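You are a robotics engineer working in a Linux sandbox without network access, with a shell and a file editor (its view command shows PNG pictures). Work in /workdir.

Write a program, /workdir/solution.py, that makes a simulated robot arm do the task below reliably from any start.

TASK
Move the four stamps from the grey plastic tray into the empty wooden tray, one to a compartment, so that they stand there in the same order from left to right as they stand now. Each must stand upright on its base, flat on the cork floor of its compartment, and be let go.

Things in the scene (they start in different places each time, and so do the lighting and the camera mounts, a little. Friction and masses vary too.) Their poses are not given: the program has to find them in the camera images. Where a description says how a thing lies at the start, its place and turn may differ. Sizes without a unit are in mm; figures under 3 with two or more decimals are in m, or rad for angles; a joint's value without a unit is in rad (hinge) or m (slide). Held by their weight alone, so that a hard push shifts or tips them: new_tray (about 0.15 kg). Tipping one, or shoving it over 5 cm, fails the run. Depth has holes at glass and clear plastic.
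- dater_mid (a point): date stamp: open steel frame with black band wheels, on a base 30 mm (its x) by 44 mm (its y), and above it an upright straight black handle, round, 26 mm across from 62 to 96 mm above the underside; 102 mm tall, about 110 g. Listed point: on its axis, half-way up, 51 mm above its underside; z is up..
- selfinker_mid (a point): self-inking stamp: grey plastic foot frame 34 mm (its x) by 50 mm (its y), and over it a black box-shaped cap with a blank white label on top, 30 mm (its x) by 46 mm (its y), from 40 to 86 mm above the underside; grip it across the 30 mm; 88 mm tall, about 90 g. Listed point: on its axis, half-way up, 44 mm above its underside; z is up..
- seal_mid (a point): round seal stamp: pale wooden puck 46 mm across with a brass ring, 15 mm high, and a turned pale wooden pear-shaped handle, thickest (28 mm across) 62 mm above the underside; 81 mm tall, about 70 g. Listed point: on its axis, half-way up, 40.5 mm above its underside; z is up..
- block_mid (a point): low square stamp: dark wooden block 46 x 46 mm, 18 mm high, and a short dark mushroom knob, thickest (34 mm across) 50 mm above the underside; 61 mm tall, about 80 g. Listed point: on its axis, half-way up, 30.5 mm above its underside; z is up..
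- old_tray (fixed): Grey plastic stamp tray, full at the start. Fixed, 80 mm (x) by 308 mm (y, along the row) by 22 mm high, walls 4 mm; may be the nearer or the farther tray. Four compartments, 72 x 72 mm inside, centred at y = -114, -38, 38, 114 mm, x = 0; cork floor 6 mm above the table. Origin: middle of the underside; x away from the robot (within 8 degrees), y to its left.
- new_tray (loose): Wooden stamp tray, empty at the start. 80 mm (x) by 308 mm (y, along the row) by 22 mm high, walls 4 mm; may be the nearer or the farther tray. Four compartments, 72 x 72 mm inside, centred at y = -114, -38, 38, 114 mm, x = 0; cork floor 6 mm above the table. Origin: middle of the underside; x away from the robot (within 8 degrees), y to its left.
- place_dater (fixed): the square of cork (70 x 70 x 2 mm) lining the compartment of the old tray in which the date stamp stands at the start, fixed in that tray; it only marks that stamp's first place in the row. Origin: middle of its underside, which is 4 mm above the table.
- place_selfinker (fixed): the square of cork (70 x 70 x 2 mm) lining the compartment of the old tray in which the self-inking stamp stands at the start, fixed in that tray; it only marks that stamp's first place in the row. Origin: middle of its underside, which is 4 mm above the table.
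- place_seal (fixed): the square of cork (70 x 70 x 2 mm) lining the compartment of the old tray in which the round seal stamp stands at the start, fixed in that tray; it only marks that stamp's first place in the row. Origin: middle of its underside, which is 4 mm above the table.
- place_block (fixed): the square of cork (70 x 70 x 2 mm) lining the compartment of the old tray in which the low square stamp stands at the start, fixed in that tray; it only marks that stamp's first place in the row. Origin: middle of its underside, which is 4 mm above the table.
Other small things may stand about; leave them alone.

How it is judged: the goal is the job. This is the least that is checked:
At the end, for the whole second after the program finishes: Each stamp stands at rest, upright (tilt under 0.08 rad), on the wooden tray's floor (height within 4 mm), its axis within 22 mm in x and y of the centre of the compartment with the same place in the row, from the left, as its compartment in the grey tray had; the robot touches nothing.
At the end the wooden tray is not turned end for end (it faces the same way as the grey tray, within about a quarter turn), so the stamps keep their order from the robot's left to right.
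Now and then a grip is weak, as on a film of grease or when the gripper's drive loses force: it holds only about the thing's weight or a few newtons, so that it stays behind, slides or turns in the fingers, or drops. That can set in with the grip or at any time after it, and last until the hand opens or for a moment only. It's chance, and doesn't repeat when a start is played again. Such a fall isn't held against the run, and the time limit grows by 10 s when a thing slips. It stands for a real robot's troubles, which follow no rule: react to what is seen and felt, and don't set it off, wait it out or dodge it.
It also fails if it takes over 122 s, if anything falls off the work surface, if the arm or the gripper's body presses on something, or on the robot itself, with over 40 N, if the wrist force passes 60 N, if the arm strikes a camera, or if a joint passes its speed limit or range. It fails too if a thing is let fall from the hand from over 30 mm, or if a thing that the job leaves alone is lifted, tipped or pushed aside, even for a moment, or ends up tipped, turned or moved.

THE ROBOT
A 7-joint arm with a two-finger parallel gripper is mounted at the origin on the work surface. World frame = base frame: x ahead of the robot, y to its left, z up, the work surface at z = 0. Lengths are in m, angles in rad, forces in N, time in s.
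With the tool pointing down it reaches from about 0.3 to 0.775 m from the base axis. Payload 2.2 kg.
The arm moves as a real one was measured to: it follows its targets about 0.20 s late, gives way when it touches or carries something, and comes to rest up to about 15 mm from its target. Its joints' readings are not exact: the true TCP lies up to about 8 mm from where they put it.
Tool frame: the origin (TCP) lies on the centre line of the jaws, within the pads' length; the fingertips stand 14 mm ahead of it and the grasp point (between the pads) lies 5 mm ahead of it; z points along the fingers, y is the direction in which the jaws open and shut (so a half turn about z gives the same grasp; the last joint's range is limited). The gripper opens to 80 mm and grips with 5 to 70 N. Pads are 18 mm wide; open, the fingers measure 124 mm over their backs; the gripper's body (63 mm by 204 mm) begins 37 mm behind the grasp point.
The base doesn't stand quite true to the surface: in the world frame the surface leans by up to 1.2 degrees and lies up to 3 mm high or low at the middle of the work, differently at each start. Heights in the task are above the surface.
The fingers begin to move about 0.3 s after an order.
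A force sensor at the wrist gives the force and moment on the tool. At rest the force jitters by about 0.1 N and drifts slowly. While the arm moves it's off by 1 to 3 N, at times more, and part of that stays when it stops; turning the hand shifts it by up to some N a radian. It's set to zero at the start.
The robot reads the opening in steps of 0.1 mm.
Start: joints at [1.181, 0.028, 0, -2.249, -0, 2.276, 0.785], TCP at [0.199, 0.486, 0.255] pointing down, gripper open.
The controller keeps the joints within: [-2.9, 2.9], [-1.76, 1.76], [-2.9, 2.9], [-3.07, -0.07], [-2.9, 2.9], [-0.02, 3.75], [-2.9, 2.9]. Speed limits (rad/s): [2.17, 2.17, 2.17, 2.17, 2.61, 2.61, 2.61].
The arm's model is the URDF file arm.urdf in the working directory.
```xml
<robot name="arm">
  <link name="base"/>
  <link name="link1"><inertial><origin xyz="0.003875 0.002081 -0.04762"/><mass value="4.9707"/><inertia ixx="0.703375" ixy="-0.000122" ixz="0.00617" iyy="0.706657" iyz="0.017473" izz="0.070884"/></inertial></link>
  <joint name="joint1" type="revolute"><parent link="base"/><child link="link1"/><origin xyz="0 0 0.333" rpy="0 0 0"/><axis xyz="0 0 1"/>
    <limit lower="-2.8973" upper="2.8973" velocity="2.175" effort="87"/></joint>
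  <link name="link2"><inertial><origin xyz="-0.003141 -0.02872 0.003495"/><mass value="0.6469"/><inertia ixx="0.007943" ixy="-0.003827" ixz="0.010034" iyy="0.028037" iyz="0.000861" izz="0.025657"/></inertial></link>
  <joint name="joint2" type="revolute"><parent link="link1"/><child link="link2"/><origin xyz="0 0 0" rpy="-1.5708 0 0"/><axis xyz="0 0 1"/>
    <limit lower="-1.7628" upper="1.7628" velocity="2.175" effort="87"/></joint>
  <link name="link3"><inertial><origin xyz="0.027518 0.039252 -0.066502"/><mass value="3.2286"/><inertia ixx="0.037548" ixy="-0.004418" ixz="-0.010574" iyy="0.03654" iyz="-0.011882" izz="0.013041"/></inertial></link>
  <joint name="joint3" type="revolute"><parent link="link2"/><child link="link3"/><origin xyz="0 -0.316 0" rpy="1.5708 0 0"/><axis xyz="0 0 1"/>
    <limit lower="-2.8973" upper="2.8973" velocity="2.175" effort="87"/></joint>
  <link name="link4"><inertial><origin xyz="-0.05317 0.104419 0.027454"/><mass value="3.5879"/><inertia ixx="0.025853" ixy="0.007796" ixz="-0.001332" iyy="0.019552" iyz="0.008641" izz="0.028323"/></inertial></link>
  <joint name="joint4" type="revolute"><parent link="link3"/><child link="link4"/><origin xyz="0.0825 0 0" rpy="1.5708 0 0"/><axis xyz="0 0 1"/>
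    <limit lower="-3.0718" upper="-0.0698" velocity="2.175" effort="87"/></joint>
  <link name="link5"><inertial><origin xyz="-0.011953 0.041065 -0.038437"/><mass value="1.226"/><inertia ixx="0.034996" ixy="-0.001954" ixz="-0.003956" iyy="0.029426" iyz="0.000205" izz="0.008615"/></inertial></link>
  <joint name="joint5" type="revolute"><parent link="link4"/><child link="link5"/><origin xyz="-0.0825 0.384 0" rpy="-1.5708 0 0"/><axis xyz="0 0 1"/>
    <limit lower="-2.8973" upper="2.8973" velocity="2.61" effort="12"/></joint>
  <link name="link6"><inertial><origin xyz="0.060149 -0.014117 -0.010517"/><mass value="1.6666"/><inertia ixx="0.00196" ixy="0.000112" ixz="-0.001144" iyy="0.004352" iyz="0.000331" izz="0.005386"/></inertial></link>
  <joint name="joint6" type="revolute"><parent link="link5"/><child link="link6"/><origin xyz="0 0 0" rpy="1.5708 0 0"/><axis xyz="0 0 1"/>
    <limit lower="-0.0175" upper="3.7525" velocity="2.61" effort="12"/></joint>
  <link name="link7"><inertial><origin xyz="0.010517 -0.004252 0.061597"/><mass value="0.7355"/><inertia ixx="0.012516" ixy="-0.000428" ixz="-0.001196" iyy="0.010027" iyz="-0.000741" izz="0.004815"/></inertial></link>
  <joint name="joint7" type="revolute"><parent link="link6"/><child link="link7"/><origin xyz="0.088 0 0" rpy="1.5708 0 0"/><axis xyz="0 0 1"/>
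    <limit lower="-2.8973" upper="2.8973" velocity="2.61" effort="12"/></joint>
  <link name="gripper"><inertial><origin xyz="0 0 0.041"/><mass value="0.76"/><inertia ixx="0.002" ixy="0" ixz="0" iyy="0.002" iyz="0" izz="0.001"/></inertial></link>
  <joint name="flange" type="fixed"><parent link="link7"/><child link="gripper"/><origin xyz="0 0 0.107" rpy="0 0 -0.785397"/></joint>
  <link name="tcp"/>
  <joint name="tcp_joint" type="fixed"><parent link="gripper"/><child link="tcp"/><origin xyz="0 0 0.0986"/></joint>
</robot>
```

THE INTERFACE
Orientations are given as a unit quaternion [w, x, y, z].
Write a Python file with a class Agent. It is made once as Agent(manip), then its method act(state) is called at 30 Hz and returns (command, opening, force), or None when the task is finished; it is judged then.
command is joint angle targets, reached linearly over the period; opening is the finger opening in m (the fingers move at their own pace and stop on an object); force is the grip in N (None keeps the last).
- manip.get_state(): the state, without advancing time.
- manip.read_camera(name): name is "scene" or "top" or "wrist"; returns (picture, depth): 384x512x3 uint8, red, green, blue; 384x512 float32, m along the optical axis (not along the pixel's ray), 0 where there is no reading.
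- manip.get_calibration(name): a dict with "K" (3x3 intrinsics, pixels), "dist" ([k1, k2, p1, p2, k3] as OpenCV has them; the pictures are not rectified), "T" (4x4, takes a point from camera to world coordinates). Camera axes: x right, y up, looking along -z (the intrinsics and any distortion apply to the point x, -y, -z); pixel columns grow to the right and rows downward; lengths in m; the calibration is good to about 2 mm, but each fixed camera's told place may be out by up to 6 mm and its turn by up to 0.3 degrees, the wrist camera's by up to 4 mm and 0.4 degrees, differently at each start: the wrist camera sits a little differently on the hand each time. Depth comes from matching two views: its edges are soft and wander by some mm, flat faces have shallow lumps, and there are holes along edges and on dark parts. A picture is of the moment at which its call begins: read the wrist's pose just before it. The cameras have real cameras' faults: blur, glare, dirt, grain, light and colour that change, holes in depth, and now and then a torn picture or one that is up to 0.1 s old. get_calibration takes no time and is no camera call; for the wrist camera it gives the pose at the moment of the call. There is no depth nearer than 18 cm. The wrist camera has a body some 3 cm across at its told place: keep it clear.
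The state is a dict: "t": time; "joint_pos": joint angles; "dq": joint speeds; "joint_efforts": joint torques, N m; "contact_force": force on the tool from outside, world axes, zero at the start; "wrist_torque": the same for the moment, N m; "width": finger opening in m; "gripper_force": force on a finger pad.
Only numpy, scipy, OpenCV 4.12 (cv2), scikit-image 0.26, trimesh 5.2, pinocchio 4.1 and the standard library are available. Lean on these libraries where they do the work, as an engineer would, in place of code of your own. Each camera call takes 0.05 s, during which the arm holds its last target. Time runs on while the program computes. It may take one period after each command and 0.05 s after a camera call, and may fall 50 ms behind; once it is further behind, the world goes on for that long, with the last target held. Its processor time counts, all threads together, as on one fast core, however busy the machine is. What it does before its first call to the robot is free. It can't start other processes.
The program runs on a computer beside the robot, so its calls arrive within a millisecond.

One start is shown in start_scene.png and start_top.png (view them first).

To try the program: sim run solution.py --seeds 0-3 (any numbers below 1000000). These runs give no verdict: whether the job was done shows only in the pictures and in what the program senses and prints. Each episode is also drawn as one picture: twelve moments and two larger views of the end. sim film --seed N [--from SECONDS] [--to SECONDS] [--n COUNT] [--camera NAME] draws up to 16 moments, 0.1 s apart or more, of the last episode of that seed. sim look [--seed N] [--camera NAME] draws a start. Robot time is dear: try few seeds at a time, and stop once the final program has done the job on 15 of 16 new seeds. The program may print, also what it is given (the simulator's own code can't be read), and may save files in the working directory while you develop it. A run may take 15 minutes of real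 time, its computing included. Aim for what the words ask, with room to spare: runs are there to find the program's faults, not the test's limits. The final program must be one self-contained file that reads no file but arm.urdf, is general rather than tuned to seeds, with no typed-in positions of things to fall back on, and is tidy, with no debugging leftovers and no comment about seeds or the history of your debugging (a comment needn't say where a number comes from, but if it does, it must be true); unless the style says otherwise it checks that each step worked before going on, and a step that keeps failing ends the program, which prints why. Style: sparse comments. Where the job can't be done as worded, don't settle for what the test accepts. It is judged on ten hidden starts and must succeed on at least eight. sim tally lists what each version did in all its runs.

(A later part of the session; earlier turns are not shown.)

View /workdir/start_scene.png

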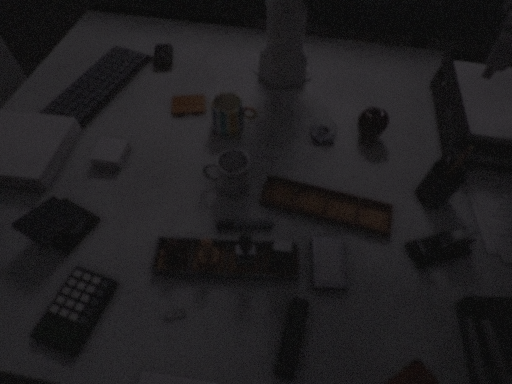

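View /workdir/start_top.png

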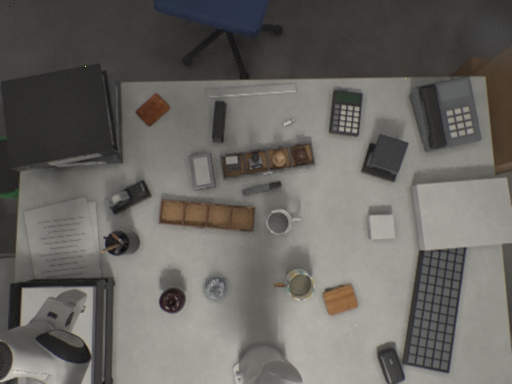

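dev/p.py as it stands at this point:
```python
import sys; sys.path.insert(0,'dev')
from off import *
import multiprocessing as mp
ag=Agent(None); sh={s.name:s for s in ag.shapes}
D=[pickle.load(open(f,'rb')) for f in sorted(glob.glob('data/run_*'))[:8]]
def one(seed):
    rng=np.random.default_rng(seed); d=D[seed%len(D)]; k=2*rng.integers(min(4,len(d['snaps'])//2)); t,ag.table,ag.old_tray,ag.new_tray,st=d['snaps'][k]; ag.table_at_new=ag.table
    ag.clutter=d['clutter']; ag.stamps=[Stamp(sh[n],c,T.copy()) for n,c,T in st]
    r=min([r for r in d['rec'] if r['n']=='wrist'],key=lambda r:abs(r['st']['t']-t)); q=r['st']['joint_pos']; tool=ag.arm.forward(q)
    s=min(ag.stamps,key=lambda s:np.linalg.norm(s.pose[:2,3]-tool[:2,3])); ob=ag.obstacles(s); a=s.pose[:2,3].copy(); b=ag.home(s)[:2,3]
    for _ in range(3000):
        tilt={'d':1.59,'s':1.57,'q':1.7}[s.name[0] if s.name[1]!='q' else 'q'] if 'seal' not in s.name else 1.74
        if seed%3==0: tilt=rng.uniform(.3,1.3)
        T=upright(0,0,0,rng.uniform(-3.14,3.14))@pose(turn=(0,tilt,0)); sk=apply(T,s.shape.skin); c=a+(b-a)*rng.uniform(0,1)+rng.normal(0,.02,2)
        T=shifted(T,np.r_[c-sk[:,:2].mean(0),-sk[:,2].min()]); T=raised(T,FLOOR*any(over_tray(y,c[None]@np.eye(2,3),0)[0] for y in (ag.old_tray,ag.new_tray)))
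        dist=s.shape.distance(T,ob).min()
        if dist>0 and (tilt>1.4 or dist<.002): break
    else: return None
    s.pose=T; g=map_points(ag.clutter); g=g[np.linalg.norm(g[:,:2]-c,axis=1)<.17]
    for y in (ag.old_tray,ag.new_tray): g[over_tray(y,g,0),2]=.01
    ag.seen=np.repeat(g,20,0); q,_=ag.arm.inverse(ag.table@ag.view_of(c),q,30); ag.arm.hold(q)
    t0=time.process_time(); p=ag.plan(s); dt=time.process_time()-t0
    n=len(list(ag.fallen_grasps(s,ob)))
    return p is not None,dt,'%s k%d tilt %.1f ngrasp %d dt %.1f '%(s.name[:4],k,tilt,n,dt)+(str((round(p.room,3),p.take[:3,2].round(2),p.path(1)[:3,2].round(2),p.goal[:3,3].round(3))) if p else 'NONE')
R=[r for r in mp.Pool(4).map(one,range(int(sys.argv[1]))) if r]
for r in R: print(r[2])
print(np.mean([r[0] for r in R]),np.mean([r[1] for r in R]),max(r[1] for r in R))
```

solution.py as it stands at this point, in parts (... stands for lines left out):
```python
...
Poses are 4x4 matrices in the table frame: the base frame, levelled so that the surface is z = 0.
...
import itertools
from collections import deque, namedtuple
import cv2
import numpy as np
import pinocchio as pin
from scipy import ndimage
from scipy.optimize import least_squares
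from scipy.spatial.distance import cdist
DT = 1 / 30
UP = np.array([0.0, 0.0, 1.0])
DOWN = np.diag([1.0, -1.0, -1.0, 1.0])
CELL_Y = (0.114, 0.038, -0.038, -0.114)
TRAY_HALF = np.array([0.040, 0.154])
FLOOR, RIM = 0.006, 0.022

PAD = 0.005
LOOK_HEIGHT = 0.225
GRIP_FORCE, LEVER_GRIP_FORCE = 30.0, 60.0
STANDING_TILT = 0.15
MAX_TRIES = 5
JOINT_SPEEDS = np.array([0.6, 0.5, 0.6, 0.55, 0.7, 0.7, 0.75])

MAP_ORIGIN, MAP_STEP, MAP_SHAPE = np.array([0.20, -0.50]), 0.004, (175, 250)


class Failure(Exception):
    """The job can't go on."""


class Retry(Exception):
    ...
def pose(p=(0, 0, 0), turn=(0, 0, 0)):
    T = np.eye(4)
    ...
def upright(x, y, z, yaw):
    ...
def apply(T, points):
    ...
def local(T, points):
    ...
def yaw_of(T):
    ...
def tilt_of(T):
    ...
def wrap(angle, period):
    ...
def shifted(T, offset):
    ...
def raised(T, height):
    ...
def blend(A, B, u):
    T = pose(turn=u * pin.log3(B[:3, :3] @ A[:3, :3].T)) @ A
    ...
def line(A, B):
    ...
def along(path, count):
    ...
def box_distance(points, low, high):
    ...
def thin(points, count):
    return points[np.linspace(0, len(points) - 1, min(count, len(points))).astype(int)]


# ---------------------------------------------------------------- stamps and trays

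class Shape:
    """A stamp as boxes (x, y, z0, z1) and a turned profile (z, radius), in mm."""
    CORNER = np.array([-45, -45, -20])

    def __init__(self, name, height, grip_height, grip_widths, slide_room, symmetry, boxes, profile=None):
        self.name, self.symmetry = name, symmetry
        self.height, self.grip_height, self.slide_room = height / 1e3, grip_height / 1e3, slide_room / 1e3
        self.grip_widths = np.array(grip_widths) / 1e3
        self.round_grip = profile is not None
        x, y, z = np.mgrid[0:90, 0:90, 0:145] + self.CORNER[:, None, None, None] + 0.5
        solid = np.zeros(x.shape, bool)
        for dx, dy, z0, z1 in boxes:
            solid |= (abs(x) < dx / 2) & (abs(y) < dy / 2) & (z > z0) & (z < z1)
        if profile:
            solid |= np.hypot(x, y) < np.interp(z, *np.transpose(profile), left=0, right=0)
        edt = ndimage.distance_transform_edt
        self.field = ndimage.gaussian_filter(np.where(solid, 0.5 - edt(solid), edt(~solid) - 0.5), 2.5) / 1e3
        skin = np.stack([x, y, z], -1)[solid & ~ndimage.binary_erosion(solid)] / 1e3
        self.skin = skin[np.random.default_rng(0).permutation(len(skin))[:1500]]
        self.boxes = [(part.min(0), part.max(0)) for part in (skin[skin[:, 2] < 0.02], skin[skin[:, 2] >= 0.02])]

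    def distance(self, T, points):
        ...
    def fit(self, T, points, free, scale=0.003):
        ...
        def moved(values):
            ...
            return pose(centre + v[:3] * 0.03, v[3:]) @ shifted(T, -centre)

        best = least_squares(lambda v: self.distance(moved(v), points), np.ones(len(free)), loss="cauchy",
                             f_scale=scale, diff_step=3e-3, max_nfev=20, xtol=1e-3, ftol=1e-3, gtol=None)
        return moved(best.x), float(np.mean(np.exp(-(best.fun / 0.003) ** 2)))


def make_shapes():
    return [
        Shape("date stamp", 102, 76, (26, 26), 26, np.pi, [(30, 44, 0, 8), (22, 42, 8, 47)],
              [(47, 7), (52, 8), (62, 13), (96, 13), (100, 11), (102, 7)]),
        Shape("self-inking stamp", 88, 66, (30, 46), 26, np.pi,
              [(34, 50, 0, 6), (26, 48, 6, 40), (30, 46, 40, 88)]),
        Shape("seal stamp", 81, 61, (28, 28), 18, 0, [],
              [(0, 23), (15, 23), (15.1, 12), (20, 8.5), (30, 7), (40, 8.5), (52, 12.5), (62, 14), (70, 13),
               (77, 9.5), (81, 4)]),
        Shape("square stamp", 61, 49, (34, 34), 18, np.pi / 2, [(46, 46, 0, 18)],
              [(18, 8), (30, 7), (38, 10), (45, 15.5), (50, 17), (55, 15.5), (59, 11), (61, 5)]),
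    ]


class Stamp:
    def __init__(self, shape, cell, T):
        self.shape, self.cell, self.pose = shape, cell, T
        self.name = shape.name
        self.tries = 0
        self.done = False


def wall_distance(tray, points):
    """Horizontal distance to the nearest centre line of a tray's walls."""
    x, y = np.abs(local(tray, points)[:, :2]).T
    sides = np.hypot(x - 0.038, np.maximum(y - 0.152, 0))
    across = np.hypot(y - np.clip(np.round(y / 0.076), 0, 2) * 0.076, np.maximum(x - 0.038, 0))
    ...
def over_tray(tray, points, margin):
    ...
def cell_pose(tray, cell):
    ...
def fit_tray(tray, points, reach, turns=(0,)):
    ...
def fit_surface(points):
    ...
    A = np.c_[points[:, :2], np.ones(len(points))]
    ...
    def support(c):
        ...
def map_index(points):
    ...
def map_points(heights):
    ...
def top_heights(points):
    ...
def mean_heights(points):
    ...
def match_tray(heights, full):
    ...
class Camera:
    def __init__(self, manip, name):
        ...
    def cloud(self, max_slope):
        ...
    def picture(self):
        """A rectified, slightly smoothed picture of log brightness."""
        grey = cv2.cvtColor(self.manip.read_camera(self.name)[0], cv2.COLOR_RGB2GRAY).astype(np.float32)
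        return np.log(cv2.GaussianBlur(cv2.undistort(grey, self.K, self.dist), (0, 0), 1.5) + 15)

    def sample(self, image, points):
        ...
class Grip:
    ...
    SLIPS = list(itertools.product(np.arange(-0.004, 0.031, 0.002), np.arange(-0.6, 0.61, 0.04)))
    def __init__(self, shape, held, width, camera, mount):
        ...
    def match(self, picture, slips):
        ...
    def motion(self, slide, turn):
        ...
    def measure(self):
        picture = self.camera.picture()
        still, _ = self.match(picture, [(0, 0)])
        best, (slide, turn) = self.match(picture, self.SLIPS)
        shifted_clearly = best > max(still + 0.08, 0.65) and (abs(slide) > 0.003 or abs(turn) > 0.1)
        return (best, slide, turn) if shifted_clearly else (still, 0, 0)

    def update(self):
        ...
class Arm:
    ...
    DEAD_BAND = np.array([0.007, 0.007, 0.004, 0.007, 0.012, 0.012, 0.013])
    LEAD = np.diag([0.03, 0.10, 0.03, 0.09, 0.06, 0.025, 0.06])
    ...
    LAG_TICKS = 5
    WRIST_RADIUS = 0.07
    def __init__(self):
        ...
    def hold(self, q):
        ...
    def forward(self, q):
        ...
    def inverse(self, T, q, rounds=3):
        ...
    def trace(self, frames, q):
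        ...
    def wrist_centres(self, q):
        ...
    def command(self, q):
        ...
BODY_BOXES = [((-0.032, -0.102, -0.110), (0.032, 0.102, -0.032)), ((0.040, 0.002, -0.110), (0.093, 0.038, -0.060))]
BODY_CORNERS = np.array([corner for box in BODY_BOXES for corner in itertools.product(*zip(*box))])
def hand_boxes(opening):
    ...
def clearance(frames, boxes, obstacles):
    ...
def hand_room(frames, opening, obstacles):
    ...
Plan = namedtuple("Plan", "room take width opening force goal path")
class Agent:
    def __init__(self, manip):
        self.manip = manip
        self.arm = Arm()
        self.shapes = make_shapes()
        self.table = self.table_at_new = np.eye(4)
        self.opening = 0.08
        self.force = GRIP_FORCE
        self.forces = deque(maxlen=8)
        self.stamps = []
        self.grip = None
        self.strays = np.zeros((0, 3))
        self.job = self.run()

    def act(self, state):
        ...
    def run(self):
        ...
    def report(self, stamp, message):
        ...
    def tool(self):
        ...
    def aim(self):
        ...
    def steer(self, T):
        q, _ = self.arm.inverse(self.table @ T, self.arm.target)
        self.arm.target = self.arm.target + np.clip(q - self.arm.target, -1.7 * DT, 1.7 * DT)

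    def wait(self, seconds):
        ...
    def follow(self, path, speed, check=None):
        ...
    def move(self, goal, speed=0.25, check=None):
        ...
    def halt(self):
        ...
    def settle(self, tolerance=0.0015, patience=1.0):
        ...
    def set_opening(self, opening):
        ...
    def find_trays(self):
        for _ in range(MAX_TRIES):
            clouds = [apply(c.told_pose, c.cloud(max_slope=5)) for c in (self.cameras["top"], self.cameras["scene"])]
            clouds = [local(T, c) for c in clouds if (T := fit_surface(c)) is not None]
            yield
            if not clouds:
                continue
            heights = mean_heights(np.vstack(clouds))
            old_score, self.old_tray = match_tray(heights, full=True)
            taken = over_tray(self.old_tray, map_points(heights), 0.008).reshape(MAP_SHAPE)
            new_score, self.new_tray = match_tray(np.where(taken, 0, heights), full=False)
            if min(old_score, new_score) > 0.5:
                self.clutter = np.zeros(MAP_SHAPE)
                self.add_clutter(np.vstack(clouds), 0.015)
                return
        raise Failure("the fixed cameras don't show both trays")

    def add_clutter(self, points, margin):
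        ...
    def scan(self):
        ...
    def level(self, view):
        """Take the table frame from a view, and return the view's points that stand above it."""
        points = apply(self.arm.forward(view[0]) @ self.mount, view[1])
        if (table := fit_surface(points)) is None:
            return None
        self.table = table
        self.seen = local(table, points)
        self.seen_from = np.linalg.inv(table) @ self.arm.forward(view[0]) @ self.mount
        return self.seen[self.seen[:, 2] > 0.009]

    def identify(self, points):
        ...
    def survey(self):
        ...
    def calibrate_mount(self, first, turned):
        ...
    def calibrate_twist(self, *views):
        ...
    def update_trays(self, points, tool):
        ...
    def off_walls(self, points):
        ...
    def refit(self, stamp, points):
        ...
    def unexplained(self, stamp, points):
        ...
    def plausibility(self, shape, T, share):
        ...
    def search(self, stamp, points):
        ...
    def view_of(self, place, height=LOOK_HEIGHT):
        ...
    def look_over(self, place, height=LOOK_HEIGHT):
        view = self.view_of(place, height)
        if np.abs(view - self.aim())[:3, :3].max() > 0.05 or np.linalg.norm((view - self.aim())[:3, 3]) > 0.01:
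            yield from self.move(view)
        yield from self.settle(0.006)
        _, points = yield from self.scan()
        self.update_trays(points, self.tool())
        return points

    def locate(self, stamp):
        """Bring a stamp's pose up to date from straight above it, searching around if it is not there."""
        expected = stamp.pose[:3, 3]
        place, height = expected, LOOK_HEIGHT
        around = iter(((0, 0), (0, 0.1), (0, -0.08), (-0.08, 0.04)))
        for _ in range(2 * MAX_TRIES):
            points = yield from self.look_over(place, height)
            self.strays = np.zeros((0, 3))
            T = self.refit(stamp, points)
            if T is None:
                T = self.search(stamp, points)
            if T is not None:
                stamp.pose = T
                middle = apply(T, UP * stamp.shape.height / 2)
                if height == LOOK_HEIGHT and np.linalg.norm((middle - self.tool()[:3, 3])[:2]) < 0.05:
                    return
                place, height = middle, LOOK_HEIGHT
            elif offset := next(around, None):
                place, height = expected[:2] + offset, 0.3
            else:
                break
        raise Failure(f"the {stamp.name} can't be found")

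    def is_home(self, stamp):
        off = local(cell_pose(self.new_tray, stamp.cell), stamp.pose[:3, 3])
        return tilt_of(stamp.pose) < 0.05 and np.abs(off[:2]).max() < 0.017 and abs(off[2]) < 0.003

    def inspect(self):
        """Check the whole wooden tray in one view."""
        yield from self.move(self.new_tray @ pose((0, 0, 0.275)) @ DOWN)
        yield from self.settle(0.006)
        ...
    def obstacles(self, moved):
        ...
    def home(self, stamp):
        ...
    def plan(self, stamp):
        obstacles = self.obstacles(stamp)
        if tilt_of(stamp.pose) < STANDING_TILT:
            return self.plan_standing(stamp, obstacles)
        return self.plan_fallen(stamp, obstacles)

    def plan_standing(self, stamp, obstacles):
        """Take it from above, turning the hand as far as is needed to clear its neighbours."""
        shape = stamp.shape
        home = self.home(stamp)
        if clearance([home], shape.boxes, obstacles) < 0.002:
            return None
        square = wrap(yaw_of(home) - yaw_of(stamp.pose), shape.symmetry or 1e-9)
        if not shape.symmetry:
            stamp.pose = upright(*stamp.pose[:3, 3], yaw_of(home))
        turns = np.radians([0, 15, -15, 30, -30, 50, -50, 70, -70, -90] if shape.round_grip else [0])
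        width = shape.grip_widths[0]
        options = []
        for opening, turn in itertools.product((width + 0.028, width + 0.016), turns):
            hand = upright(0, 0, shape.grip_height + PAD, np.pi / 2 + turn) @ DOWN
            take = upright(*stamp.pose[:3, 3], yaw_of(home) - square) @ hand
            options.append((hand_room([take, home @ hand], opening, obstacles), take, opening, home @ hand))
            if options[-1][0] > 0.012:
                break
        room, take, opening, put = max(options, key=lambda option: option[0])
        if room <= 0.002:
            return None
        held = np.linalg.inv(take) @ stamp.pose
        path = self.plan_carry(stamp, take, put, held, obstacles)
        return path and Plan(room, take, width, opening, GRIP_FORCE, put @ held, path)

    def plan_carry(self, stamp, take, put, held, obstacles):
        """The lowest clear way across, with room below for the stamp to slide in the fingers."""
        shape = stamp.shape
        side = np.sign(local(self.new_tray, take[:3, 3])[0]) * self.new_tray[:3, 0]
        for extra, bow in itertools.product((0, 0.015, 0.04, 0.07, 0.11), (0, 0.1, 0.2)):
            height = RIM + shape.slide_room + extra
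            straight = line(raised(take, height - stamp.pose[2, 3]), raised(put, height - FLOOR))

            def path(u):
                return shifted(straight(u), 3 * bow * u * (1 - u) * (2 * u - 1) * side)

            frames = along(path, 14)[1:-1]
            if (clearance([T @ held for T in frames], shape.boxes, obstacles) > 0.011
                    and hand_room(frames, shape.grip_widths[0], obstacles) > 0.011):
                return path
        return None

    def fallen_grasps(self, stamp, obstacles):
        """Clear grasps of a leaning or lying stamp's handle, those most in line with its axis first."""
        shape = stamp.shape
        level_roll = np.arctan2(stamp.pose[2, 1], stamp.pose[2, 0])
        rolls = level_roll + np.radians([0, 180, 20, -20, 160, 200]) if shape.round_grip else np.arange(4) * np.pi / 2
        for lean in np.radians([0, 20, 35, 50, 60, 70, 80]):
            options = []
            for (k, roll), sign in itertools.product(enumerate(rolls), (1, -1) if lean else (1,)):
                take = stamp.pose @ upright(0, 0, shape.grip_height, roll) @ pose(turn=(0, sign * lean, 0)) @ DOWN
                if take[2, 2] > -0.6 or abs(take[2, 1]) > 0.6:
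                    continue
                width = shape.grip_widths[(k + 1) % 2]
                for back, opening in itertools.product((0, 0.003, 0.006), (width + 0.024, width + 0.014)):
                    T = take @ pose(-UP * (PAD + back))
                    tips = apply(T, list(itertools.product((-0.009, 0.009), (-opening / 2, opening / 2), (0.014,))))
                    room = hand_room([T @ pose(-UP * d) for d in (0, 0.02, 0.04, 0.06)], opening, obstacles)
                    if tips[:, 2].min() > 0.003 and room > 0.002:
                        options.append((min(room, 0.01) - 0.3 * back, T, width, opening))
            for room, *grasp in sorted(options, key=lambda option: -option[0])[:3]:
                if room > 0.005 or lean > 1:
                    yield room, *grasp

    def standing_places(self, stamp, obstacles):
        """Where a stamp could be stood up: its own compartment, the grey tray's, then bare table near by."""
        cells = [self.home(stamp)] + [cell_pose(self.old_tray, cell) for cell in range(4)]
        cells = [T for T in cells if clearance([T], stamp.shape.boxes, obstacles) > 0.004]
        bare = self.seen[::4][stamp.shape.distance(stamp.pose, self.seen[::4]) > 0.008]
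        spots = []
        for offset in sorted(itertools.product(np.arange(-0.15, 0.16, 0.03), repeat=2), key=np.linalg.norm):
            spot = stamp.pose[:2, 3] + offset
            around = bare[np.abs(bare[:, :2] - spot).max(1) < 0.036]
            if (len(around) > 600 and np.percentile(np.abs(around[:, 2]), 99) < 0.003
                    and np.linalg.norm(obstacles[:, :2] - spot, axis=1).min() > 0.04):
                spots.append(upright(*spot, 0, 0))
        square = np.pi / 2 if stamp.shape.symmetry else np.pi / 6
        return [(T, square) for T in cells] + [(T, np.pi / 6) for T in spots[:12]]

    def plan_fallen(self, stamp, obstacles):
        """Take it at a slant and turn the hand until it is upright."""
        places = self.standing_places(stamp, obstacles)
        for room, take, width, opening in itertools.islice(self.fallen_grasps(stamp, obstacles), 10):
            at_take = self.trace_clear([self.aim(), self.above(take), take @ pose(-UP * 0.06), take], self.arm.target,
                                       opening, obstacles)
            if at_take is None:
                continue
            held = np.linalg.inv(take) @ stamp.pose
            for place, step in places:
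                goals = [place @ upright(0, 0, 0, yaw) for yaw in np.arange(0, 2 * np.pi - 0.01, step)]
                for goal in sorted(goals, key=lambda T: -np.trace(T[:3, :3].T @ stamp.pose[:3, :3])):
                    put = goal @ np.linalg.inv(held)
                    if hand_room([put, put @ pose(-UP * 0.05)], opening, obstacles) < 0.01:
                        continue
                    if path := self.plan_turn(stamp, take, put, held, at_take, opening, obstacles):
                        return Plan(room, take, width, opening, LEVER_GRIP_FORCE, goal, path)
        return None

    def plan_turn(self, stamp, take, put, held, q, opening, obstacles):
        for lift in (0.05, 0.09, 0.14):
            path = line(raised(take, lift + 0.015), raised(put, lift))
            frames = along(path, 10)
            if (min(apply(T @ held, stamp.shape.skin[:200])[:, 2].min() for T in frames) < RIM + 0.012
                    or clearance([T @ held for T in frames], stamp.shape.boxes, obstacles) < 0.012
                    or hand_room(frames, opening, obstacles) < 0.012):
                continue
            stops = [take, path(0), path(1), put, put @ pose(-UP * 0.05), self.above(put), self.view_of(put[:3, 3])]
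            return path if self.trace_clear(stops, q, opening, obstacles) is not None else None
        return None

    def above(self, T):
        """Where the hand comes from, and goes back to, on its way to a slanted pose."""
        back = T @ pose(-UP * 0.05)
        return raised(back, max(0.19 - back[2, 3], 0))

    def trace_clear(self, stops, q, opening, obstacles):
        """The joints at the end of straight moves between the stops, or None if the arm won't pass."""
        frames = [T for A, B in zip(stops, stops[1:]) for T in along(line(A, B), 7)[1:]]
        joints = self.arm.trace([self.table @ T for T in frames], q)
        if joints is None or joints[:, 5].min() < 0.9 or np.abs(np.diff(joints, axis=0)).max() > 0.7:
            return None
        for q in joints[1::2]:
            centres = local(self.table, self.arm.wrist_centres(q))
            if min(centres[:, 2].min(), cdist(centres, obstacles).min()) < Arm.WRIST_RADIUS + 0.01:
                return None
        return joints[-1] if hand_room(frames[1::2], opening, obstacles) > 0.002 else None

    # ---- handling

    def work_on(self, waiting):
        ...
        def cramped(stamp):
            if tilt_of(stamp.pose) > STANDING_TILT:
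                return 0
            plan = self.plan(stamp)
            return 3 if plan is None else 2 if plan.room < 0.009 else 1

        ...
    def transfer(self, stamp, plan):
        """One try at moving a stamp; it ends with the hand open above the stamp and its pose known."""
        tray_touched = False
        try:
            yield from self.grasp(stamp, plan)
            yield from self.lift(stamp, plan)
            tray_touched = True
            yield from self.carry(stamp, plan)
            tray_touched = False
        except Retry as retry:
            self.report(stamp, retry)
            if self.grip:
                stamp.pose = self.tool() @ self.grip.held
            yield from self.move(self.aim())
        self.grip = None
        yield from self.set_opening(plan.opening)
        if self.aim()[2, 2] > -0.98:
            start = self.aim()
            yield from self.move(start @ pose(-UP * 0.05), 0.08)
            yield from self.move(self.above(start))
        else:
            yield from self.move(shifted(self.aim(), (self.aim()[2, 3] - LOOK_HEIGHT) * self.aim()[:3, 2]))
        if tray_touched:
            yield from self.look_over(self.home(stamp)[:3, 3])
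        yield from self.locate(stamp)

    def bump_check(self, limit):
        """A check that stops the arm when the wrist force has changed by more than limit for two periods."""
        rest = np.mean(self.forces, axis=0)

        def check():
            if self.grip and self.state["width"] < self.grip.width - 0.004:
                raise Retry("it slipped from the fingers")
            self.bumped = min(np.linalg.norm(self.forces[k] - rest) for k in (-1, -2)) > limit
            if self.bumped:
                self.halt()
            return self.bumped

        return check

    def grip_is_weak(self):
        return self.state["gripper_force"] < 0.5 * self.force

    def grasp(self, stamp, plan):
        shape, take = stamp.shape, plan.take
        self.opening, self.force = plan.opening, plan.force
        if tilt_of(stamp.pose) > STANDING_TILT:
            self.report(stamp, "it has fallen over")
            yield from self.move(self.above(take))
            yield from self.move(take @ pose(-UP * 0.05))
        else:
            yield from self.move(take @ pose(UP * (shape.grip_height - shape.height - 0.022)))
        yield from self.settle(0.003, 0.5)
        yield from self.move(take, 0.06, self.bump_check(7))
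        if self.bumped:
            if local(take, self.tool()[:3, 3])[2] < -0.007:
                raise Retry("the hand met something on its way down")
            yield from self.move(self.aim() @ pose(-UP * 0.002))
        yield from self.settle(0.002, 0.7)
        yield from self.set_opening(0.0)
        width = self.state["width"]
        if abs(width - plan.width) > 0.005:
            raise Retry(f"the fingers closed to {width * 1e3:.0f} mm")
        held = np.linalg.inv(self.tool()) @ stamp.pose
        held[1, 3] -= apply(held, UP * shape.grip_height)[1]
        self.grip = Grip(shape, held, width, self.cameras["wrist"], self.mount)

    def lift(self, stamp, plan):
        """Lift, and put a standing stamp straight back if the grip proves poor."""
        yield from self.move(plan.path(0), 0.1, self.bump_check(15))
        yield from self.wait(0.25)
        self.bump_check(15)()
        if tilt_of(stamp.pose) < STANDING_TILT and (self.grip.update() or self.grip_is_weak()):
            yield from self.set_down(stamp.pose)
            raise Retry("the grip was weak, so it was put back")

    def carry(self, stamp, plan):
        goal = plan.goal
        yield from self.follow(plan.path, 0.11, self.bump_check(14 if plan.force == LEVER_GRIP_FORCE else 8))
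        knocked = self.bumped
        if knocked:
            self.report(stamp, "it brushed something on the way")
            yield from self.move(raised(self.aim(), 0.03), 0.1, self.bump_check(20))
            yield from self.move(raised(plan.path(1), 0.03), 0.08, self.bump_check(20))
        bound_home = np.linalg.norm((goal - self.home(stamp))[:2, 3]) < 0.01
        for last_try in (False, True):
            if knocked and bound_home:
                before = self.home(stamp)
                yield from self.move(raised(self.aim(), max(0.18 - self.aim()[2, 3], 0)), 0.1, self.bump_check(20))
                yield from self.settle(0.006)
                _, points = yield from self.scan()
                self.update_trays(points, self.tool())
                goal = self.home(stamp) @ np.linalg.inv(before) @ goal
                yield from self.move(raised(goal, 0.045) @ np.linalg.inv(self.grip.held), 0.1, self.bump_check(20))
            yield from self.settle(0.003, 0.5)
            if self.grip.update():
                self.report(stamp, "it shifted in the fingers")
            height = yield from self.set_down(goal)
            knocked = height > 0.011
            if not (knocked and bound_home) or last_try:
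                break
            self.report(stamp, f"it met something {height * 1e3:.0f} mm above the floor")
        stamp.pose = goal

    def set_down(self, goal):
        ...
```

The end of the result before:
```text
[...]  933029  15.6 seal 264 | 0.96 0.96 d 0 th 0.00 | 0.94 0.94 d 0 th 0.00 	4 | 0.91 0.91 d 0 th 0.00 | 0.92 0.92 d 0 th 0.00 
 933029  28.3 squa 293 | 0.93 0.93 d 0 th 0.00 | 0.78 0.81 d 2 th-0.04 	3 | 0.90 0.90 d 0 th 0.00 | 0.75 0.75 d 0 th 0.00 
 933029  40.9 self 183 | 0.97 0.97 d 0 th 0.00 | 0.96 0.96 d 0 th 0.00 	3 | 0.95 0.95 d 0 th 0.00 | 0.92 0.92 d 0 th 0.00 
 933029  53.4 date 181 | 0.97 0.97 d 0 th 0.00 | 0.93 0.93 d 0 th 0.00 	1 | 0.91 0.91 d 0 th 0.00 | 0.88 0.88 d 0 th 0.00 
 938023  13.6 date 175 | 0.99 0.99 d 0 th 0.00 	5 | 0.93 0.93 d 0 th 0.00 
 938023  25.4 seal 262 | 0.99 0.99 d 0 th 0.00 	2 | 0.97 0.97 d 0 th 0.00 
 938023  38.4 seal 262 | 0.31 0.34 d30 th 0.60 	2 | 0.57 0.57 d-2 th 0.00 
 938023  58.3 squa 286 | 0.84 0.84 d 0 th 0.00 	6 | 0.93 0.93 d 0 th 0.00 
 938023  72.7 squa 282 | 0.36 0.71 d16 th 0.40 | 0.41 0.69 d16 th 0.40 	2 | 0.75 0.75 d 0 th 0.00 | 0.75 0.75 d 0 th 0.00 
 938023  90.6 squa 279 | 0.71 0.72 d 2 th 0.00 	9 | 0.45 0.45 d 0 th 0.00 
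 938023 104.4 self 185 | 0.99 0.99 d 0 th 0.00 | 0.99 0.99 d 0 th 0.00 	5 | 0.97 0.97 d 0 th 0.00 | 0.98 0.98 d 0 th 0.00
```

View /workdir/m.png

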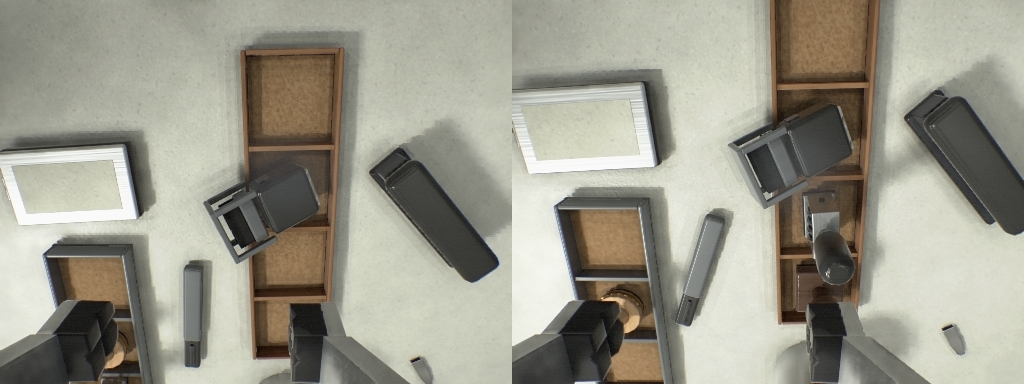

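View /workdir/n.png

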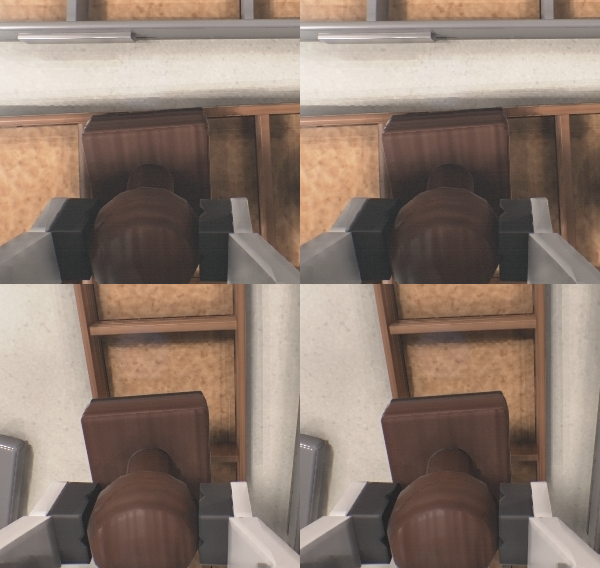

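```bash
cd /workdir; python - <<'E'
s=open('solution.py').read()
def rep(a,b):
    global s
    assert s.count(a)==1,a
    s=s.replace(a,b)
def between(a,b,new):
    global s
    i=s.index(a); j=s.index(b,i) if b else len(s); s=s[:i]+new+s[j:]
between('''    """A stamp as boxes''',"        self.round_grip",'''    """A stamp, given in mm: boxes (x, y, z0, z1), a turned profile (z, radius), and holds (z, x, y), best first."""
    CORNER = np.array([-45, -45, -20])

    def __init__(self, name, height, slide_room, symmetry, holds, boxes=(), profile=None):
        self.name, self.symmetry = name, symmetry
        self.height, self.slide_room, self.holds = height / 1e3, slide_room / 1e3, np.array(holds) / 1e3
        self.grip_height, self.grip_width, _ = self.holds[0]
''')
between("def make_shapes","class Stamp",'''def make_shapes():
    return [
        Shape("date stamp", height=102, slide_room=26, symmetry=np.pi,
              holds=[(76, 26, 26), (64, 26, 26), (88, 26, 26)], boxes=[(30, 44, 0, 8), (22, 42, 8, 47)],
              profile=[(47, 7), (52, 8), (62, 13), (96, 13), (100, 11), (102, 7)]),
        Shape("self-inking stamp", height=88, slide_room=26, symmetry=np.pi,
              holds=[(66, 30, 46), (52, 30, 46), (78, 30, 46), (32, 32, 49)],
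              boxes=[(34, 50, 0, 6), (26, 48, 6, 40), (30, 46, 40, 88)]),
        Shape("seal stamp", height=81, slide_room=18, symmetry=0, holds=[(61, 28, 28), (33, 17, 17)],
              profile=[(0, 23), (15, 23), (15.1, 12), (20, 8.5), (30, 7), (40, 8.5), (52, 12.5), (62, 14), (70, 13),
                       (77, 9.5), (81, 4)]),
        Shape("square stamp", height=61, slide_room=18, symmetry=np.pi / 2,
              holds=[(49, 34, 34), (54, 34, 34)], boxes=[(46, 46, 0, 18)],
              profile=[(18, 8), (30, 7), (38, 10), (45, 15.5), (50, 17), (55, 15.5), (59, 11), (61, 5)]),
    ]


''')
s=s.replace("shape.grip_widths[0]","shape.grip_width")
rep('''        """A rectified, slightly smoothed picture of log brightness."""''','''        """A rectified picture of fine detail only, so that shadows matter little."""''')
rep("        return np.log(cv2.GaussianBlur(cv2.undistort(grey, self.K, self.dist), (0, 0), 1.5) + 15)",
"""        grey = np.log(cv2.GaussianBlur(cv2.undistort(grey, self.K, self.dist), (0, 0), 1.8) + 15)
        return grey - cv2.GaussianBlur(grey, (0, 0), 10)""")
rep("best > max(still + 0.08, 0.65)","best > max(still + 0.15, 0.6)")
rep("np.array([0.6, 0.5, 0.6, 0.55, 0.7, 0.7, 0.75])","np.array([0.7, 0.5, 0.6, 0.6, 0.85, 0.85, 0.9])")
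rep("np.clip(q - self.arm.target, -1.7 * DT, 1.7 * DT)","np.clip(q - self.arm.target, -MAX_STEP, MAX_STEP)")
rep("MAP_ORIGIN, MAP_STEP","MAX_STEP = DT * np.array([1.7, 1.7, 1.7, 1.7, 2.0, 2.0, 2.0])\n\nMAP_ORIGIN, MAP_STEP")
rep("0.9])\n\nMAX_STEP","0.9])\nMAX_STEP")
rep('''        self.seen = local(table, points)
''','')
rep('''        return self.seen[self.seen[:, 2] > 0.009]''','''        points = local(table, points)
        flat = points[::3][np.abs(points[::3, 2]) < 0.002]
        self.bare |= top_heights(flat + UP) > 0
        return points[points[:, 2] > 0.009]''')
rep("        self.grip = None\n        self.strays","        self.grip = None\n        self.bumped = False\n        self.clutter, self.bare = np.zeros(MAP_SHAPE), np.zeros(MAP_SHAPE, bool)\n        self.strays")
rep("                self.clutter = np.zeros(MAP_SHAPE)\n","")
rep("def wrap(",'''def angle_between(A, B):
    return np.linalg.norm(pin.log3(B[:3, :3] @ A[:3, :3].T))


def wrap(''')
rep("if np.abs(view - self.aim())[:3, :3].max() > 0.05 or","if angle_between(view, self.aim()) > 0.05 or")
rep('''        if np.abs(raised(put, height) - self.aim())[:3, :3].max() > 0.04 or \\
                np.linalg''','''        if angle_between(put, self.aim()) > 0.04 or np.linalg''')
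between("    def locate(","    def is_home",'''    def locate(self, stamp):
        """Look down on a stamp until it is seen where it is thought to be, searching around if need be."""
        expected = place = stamp.middle()
        height = LOOK_HEIGHT
        around = iter(((0, 0), (0, 0.1), (0, -0.08), (-0.08, 0.04)))
        for _ in range(2 * MAX_TRIES):
            points = yield from self.look_over(place, height)
            self.strays = np.zeros((0, 3))
            T = self.refit(stamp, points)
            if T is None:
                T = self.search(stamp, points)
            if T is not None:
                axis = np.outer((0, stamp.shape.height), UP)
                change = np.linalg.norm(apply(T, axis) - apply(stamp.pose, axis), axis=1).max()
                stamp.pose = T
                if height > LOOK_HEIGHT or np.linalg.norm((stamp.middle() - place)[:2]) > 0.05:
                    place, height = stamp.middle(), LOOK_HEIGHT
                elif change < 0.008:
                    return
            elif offset := next(around, None):
                place, height = expected + (*offset, 0), 0.3
            else:
                break
        raise Failure(f"the {stamp.name} can't be found")

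''')
rep('''        self.done = False
''','''        self.done = False

    def middle(self):
        return apply(self.pose, UP * self.shape.height / 2)

    def stands(self):
        return tilt_of(self.pose) < STANDING_TILT
''')
s=s.replace("tilt_of(stamp.pose) < STANDING_TILT","stamp.stands()").replace("tilt_of(stamp.pose) > STANDING_TILT","not stamp.stands()")
between("    def fallen_grasps","    def plan_turn",'''    def fallen_grasps(self, stamp, obstacles):
        """Clear grasps of a leaning or lying stamp as (lean from its axis, room, tool pose, width, opening)."""
        shape = stamp.shape
        obstacles = obstacles[np.linalg.norm(obstacles - stamp.middle(), axis=1) < 0.2]
        rolls = np.arange(4) * np.pi / 2
        if shape.round_grip:
            rolls = np.arctan2(stamp.pose[2, 1], stamp.pose[2, 0]) + np.arange(12) * np.pi / 6
        leans = np.radians([0, 20, 35, 50, 60, 70, 80, 95])
        aim = self.aim()
        options = []
        for (rank, hold), (k, roll), lean in itertools.product(enumerate(shape.holds), enumerate(rolls),
                                                               np.r_[leans, -leans[1:]]):
            centred = stamp.pose @ upright(0, 0, hold[0], roll) @ pose(turn=(0, lean, 0)) @ DOWN
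            if centred[2, 2] > -0.6 or abs(centred[2, 1]) > 0.5:
                continue
            width = hold[2 - k % 2]
            for back, opening in itertools.product((0, 0.004), (width + 0.022, width + 0.010)):
                take = centred @ pose(-UP * (PAD + back))
                tips = apply(take, list(itertools.product((-0.009, 0.009), (-opening / 2, opening / 2), (0.014,))))
                room = hand_room([take @ pose(-UP * d) for d in (0, 0.025, 0.05)], opening, obstacles)
                if tips[:, 2].min() > 0.003 and room > 0.001:
                    cost = abs(lean) + 0.4 * angle_between(aim, take) + 0.3 * bool(rank) - 80 * min(room, 0.008)
                    options.append((cost, abs(lean), room, take, width, opening))
                    break
        return [option[1:] for option in sorted(options, key=lambda option: option[0])]

    def bare_spots(self, stamp, obstacles, radius):
        """Places on the table that have been seen to be bare, nearest first."""
        size = int(2 * radius / MAP_STEP)
        free = ndimage.minimum_filter(ndimage.binary_closing(self.bare, np.ones((3, 3))), size, mode="constant")
        spots = map_points(np.zeros(MAP_SHAPE)).reshape(*MAP_SHAPE, 3)[::7, ::7][free[::7, ::7]]
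        away = np.linalg.norm(spots - stamp.middle(), axis=1)
        reach = np.linalg.norm(spots, axis=1)
        fit = (away < 0.25) & (reach > 0.4) & (reach < 0.74) & (cdist(spots[:, :2], obstacles[:, :2]).min(1) > radius)
        return spots[fit][np.argsort(away[fit])]

    def standing_goals(self, stamp, obstacles):
        """Upright in its own compartment, in one of the grey tray's, or on the table, the least turn first."""
        cells = [self.home(stamp)] + [cell_pose(self.old_tray, cell) for cell in range(4)]
        places = [(T, 4 if stamp.shape.symmetry else 12) for T in cells
                  if clearance([T], stamp.shape.boxes, obstacles) > 0.004]
        places += [(pose(spot), 12) for spot in thin(self.bare_spots(stamp, obstacles, 0.038)[:30], 10)]
        goals = [(angle_between(stamp.pose, goal) + 4 * np.linalg.norm((goal - cells[0])[:2, 3]) + 2 * bool(rank), goal)
                 for rank, (place, count) in enumerate(places)
                 for goal in (place @ upright(0, 0, 0, 2 * np.pi * k / count) for k in range(count))]
        return [goal for _, goal in sorted(goals, key=lambda g: g[0])]

    def lying_goals(self, stamp, obstacles):
        """Lying on the open table, with room for the slanted grasp that will stand it up."""
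        shape = stamp.shape
        roll = np.arctan2(stamp.pose[2, 1], -stamp.pose[2, 0])
        if shape.symmetry:
            roll -= wrap(roll, np.pi / 2)
        goals = []
        for spot, heading in itertools.product(thin(self.bare_spots(stamp, obstacles, 0.05)[:40], 10),
                                               np.arange(8) * np.pi / 4):
            axis = upright(0, 0, 0, heading) @ pose(turn=(0, 1.63, 0)) @ pose(-UP * shape.height / 2)
            axis = shifted(axis, spot - UP * apply(axis @ upright(0, 0, 0, roll), shape.skin)[:, 2].min())
            hand = axis @ pose(UP * shape.grip_height, (0, -1.2, 0)) @ DOWN @ pose(-UP * PAD)
            if hand_room([hand, hand @ upright(0, 0, -0.01, np.pi)], 0.07, obstacles) > 0.003:
                goals.append(axis @ upright(0, 0, 0, roll))
        return sorted(goals, key=lambda T: angle_between(stamp.pose, T) + 8 * np.linalg.norm((T - stamp.pose)[:2, 3]))

    def plan_fallen(self, stamp, obstacles):
        """Take it at a slant and turn the hand until it is upright; failing that, lay it down in the open."""
        grasps = self.fallen_grasps(stamp, obstacles)
        for find_goals, most_lean in ((self.standing_goals, 1.45), (self.lying_goals, np.pi)):
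            usable = [grasp[1:] for grasp in grasps if grasp[0] < most_lean][:8]
            goals = find_goals(stamp, obstacles) if usable else []
            for room, take, width, opening in usable:
                stops = [self.aim(), self.above(take), take @ pose(-UP * 0.05), take]
                if (q := self.trace_clear(stops, self.arm.target, opening, obstacles)) is None:
                    continue
                held = np.linalg.inv(take) @ stamp.pose
                puts = (goal @ np.linalg.inv(held) for goal in goals)
                puts = (T for T in puts if hand_room([T, T @ pose(-UP * 0.05)], opening, obstacles) > 0.008)
                for put in itertools.islice(puts, 14):
                    if path := self.plan_turn(stamp, take, put, held, q, opening, obstacles):
                        return Plan(room, take, width, opening, LEVER_GRIP_FORCE, put @ held, path)
        return None

''')
rep("hand_room(frames[1::2], opening, obstacles) > 0.002 else","hand_room(frames[1::2], opening, obstacles) > 0 else")
rep('''            if self.grip:
                stamp.pose = self.tool() @ self.grip.held
            yield from self.move(self.aim())
''','''            if self.grip and tray_touched:
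                stamp.pose = self.last_held_at @ self.grip.held
            yield from self.wait(0.2)
''')
between("    def bump_check","            self.bumped = min",'''    def bump_check(self, limit):
        """A check that the stamp is still held, and that stops the arm if the wrist force changes by over limit."""
        rest = np.mean(self.forces, axis=0)

        def check():
            if self.grip and self.state["width"] < 0.006:
                raise Retry("it slipped from the fingers")
            if self.grip and self.state["width"] > self.grip.width - 0.003:
                self.last_held_at = self.tool()
''')
rep("        self.grip = Grip(","        self.last_held_at = self.tool()\n        self.grip = Grip(")
rep("(self.grip.update() or self.grip_is_weak())","(self.grip.update() or self.grip_is_weak())")
rep('''        return self.state["gripper_force"] < 0.5 * self.force''','''        return self.state["gripper_force"] < 0.5 * self.force or self.state["width"] < self.grip.width - 0.002''')
rep("bound_home = np.linalg.norm((goal - self.home(stamp))[:2, 3]) < 0.01","bound_home = np.linalg.norm((goal - self.home(stamp))[:3, 3]) < 0.01")
open('solution.py','w').write(s)
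s=open('dev/p.py').read()
between("    s.pose=T;","q,_=ag","""    s.pose=T; ag.bare[:]=False; ag.mount=d['mount']; ag.arm.twist=d['twist']; tb=ag.table
    for r in [r for r in d['rec'] if r['n']=='wrist'][:4]: ag.level((r['st']['joint_pos'],Camera(M([r]),'wrist').cloud(7)))
    ag.table=tb; """)
rep("ag.view_of(c)","ag.view_of(s.middle())")
rep("p.goal[:3,3].round(3))","p.goal[:3,3].round(3),round(float(tilt_of(p.goal)),1))")
rep("    n=len(","""    two=''
    if p and tilt_of(p.goal)>1:
        s.pose=p.goal; q,_=ag.arm.inverse(ag.table@ag.view_of(s.middle()),q,30); ag.arm.hold(q); p2=ag.plan(s); two=' stage2 '+str(p2 and round(float(tilt_of(p2.goal)),1)); s.pose=T
    n=len(""")
rep("else 'NONE')","else 'NONE')+two")
open('dev/p.py','w').write(s)
E
OMP_NUM_THREADS=1 python dev/p.py 48 | sed 's/array//g;s/np.float64//'
```

```text
date k6 tilt 0.6 ngrasp 208 dt 0.4 ((0.014), ([ 0.52,  0.14, -0.84]), ([-0.,  0., -1.]), ([0.662, 0.061, 0.006]), 0.0)
self k2 tilt 1.6 ngrasp 6 dt 0.6 ((0.001), ([-0.17, -0.03, -0.98]), ([-0.23,  0.  , -0.97]), ([ 0.494, -0.246,  0.02 ]), 1.6) stage2 0.0
date k6 tilt 1.6 ngrasp 0 dt 0.1 NONE
squa k6 tilt 0.8 ngrasp 54 dt 0.3 ((0.006), ([-0.51,  0.05, -0.86]), ([ 0.31, -0.14, -0.94]), ([0.529, 0.043, 0.006]), 0.0)
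date k4 tilt 1.6 ngrasp 0 dt 0.1 NONE
squa k4 tilt 1.7 ngrasp 3 dt 0.2 ((0.002), ([-0.22,  0.2 , -0.95]), ([-0.16,  0.16, -0.97]), ([ 0.544, -0.224,  0.023]), 1.6) stage2 0.0
squa k2 tilt 0.5 ngrasp 108 dt 0.3 ((0.024), ([-0.07, -0.52, -0.85]), ([-0., -0., -1.]), ([0.714, 0.041, 0.006]), 0.0)
squa k6 tilt 1.7 ngrasp 0 dt 0.1 NONE
date k4 tilt 1.6 ngrasp 0 dt 0.1 NONE
self k2 tilt 0.7 ngrasp 20 dt 0.2 ((0.026), ([ 0.18,  0.6 , -0.78]), ([-0., -0., -1.]), ([0.492, 0.081, 0.006]), 0.0)
date k6 tilt 1.6 ngrasp 0 dt 0.1 NONE
date k0 tilt 1.6 ngrasp 0 dt 0.1 NONE
date k4 tilt 0.3 ngrasp 256 dt 0.4 (0.03, ([ 0.27,  0.13, -0.95]), ([ 0., -0., -1.]), ([0.661, 0.061, 0.006]), 0.0)
seal k6 tilt 1.7 ngrasp 14 dt 0.6 ((0.005), ([-0.07, -0.63, -0.77]), ([ 0.  ,  0.87, -0.5 ]), ([ 0.538, -0.246, -0.   ]), 0.0)
seal k0 tilt 1.7 ngrasp 0 dt 0.1 NONE
squa k6 tilt 1.2 ngrasp 30 dt 0.3 ((0.009), ([-0.74,  0.15, -0.65]), ([ 0.04, -0.34, -0.94]), ([0.529, 0.043, 0.006]), 0.0)
date k4 tilt 1.6 ngrasp 0 dt 0.1 NONE
squa k4 tilt 1.7 ngrasp 2 dt 0.2 ((0.001), ([-0.23,  0.2 , -0.95]), ([-0.16,  0.16, -0.97]), ([ 0.544, -0.224,  0.023]), 1.6) stage2 0.0
date k6 tilt 0.9 ngrasp 142 dt 0.2 ((0.009), ([ 0.18, -0.78, -0.6 ]), ([-0., -0., -1.]), ([ 0.705, -0.112,  0.006]), 0.0)
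seal k4 tilt 1.7 ngrasp 7 dt 0.4 ((0.003), ([ 0.02, -0.49, -0.87]), ([ 0.  ,  0.94, -0.34]), ([0.398, 0.09 , 0.   ]), 0.0)
date k6 tilt 1.6 ngrasp 0 dt 0.1 NONE
self k2 tilt 0.7 ngrasp 54 dt 0.2 ((0.002), ([ 0.64,  0.11, -0.76]), ([-0.,  0., -1.]), ([0.492, 0.081, 0.006]), 0.0)
date k6 tilt 1.6 ngrasp 0 dt 0.2 NONE
date k0 tilt 1.6 ngrasp 0 dt 0.1 NONE
seal k2 tilt 1.0 ngrasp 22 dt 0.3 ((0.005), ([-0.38,  0.49, -0.79]), ([-0.05, -0.34, -0.94]), ([0.464, 0.061, 0.006]), 0.0)
squa k4 tilt 1.7 ngrasp 8 dt 0.9 ((0.006), ([ 0.3 ,  0.  , -0.95]), ([-0.  ,  0.23, -0.97]), ([ 0.594, -0.216,  0.023]), 1.6) stage2 0.0
date k6 tilt 1.6 ngrasp 8 dt 0.6 ((0.01), ([-0.03,  0.19, -0.98]), ([-0.  ,  0.23, -0.97]), ([ 0.454, -0.139,  0.018]), 1.6) stage2 0.0
date k0 tilt 0.4 ngrasp 237 dt 0.3 (0.03, ([-0.21, -0.28, -0.94]), ([ 0.,  0., -1.]), ([ 0.547, -0.11 ,  0.006]), 0.0)
date k4 tilt 1.6 ngrasp 0 dt 0.1 NONE
seal k6 tilt 1.7 ngrasp 14 dt 0.3 ((0.007), ([-0.49, -0.02, -0.87]), ([ 0.53,  0.78, -0.34]), ([ 0.66 , -0.073,  0.006]), 0.0)
seal k0 tilt 0.7 ngrasp 78 dt 0.4 ((0.016), ([ 0.56,  0.37, -0.75]), ([-0.,  0., -1.]), ([0.72 , 0.113, 0.006]), 0.0)
date k6 tilt 1.6 ngrasp 0 dt 0.1 NONE
seal k6 tilt 0.6 ngrasp 121 dt 0.2 (0.03, ([-0.03, -0.57, -0.82]), ([ 0.,  0., -1.]), ([ 0.47 , -0.072,  0.006]), 0.0)
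seal k0 tilt 1.7 ngrasp 3 dt 0.6 ((0.003), ([-0.5 ,  0.4 , -0.77]), ([-0.39,  0.39, -0.83]), ([0.397, 0.119, 0.023]), 1.6) stage2 0.0
date k0 tilt 1.6 ngrasp 0 dt 0.1 NONE
seal k2 tilt 0.8 ngrasp 72 dt 0.3 ((0.015), ([ 0.52, -0.52, -0.67]), ([ 0., -0., -1.]), ([0.464, 0.061, 0.006]), 0.0)
date k0 tilt 1.6 ngrasp 0 dt 0.2 NONE
seal k0 tilt 1.7 ngrasp 8 dt 0.3 ((0.001), ([-0.39,  0.5 , -0.77]), ([ 0.06,  0.86, -0.5 ]), ([0.72 , 0.113, 0.006]), 0.0)
squa k6 tilt 1.0 ngrasp 54 dt 0.3 ((0.009), ([-0.62, -0.05, -0.78]), ([-0.2 ,  0.28, -0.94]), ([0.529, 0.043, 0.006]), 0.0)
date k4 tilt 1.6 ngrasp 0 dt 0.1 NONE
squa k4 tilt 1.7 ngrasp 14 dt 0.6 ((0.004), ([-0.18,  0.24, -0.95]), ([-0.16,  0.16, -0.97]), ([ 0.544, -0.224,  0.023]), 1.6) stage2 0.0
seal k0 tilt 1.2 ngrasp 43 dt 0.3 ((0.016), ([ 0.52,  0.03, -0.85]), ([ 0.34, -0.69, -0.64]), ([0.72 , 0.113, 0.006]), 0.0)
seal k4 tilt 1.7 ngrasp 2 dt 0.2 NONE
date k4 tilt 1.6 ngrasp 0 dt 0.1 NONE
seal k6 tilt 0.7 ngrasp 54 dt 0.2 ((0.021), ([ 0.52, -0.34, -0.78]), ([ 0., -0., -1.]), ([ 0.47 , -0.072,  0.006]), 0.0)
self k4 tilt 1.6 ngrasp 0 dt 0.2 NONE
date k0 tilt 1.6 ngrasp 9 dt 0.2 ((0.004), ([-0.36,  0.01, -0.93]), ([ 0.1 , -0.93, -0.34]), ([ 0.547, -0.11 ,  0.006]), 0.0)
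0.5957446808510638 0.26586233865957454 0.9308528630000001
```

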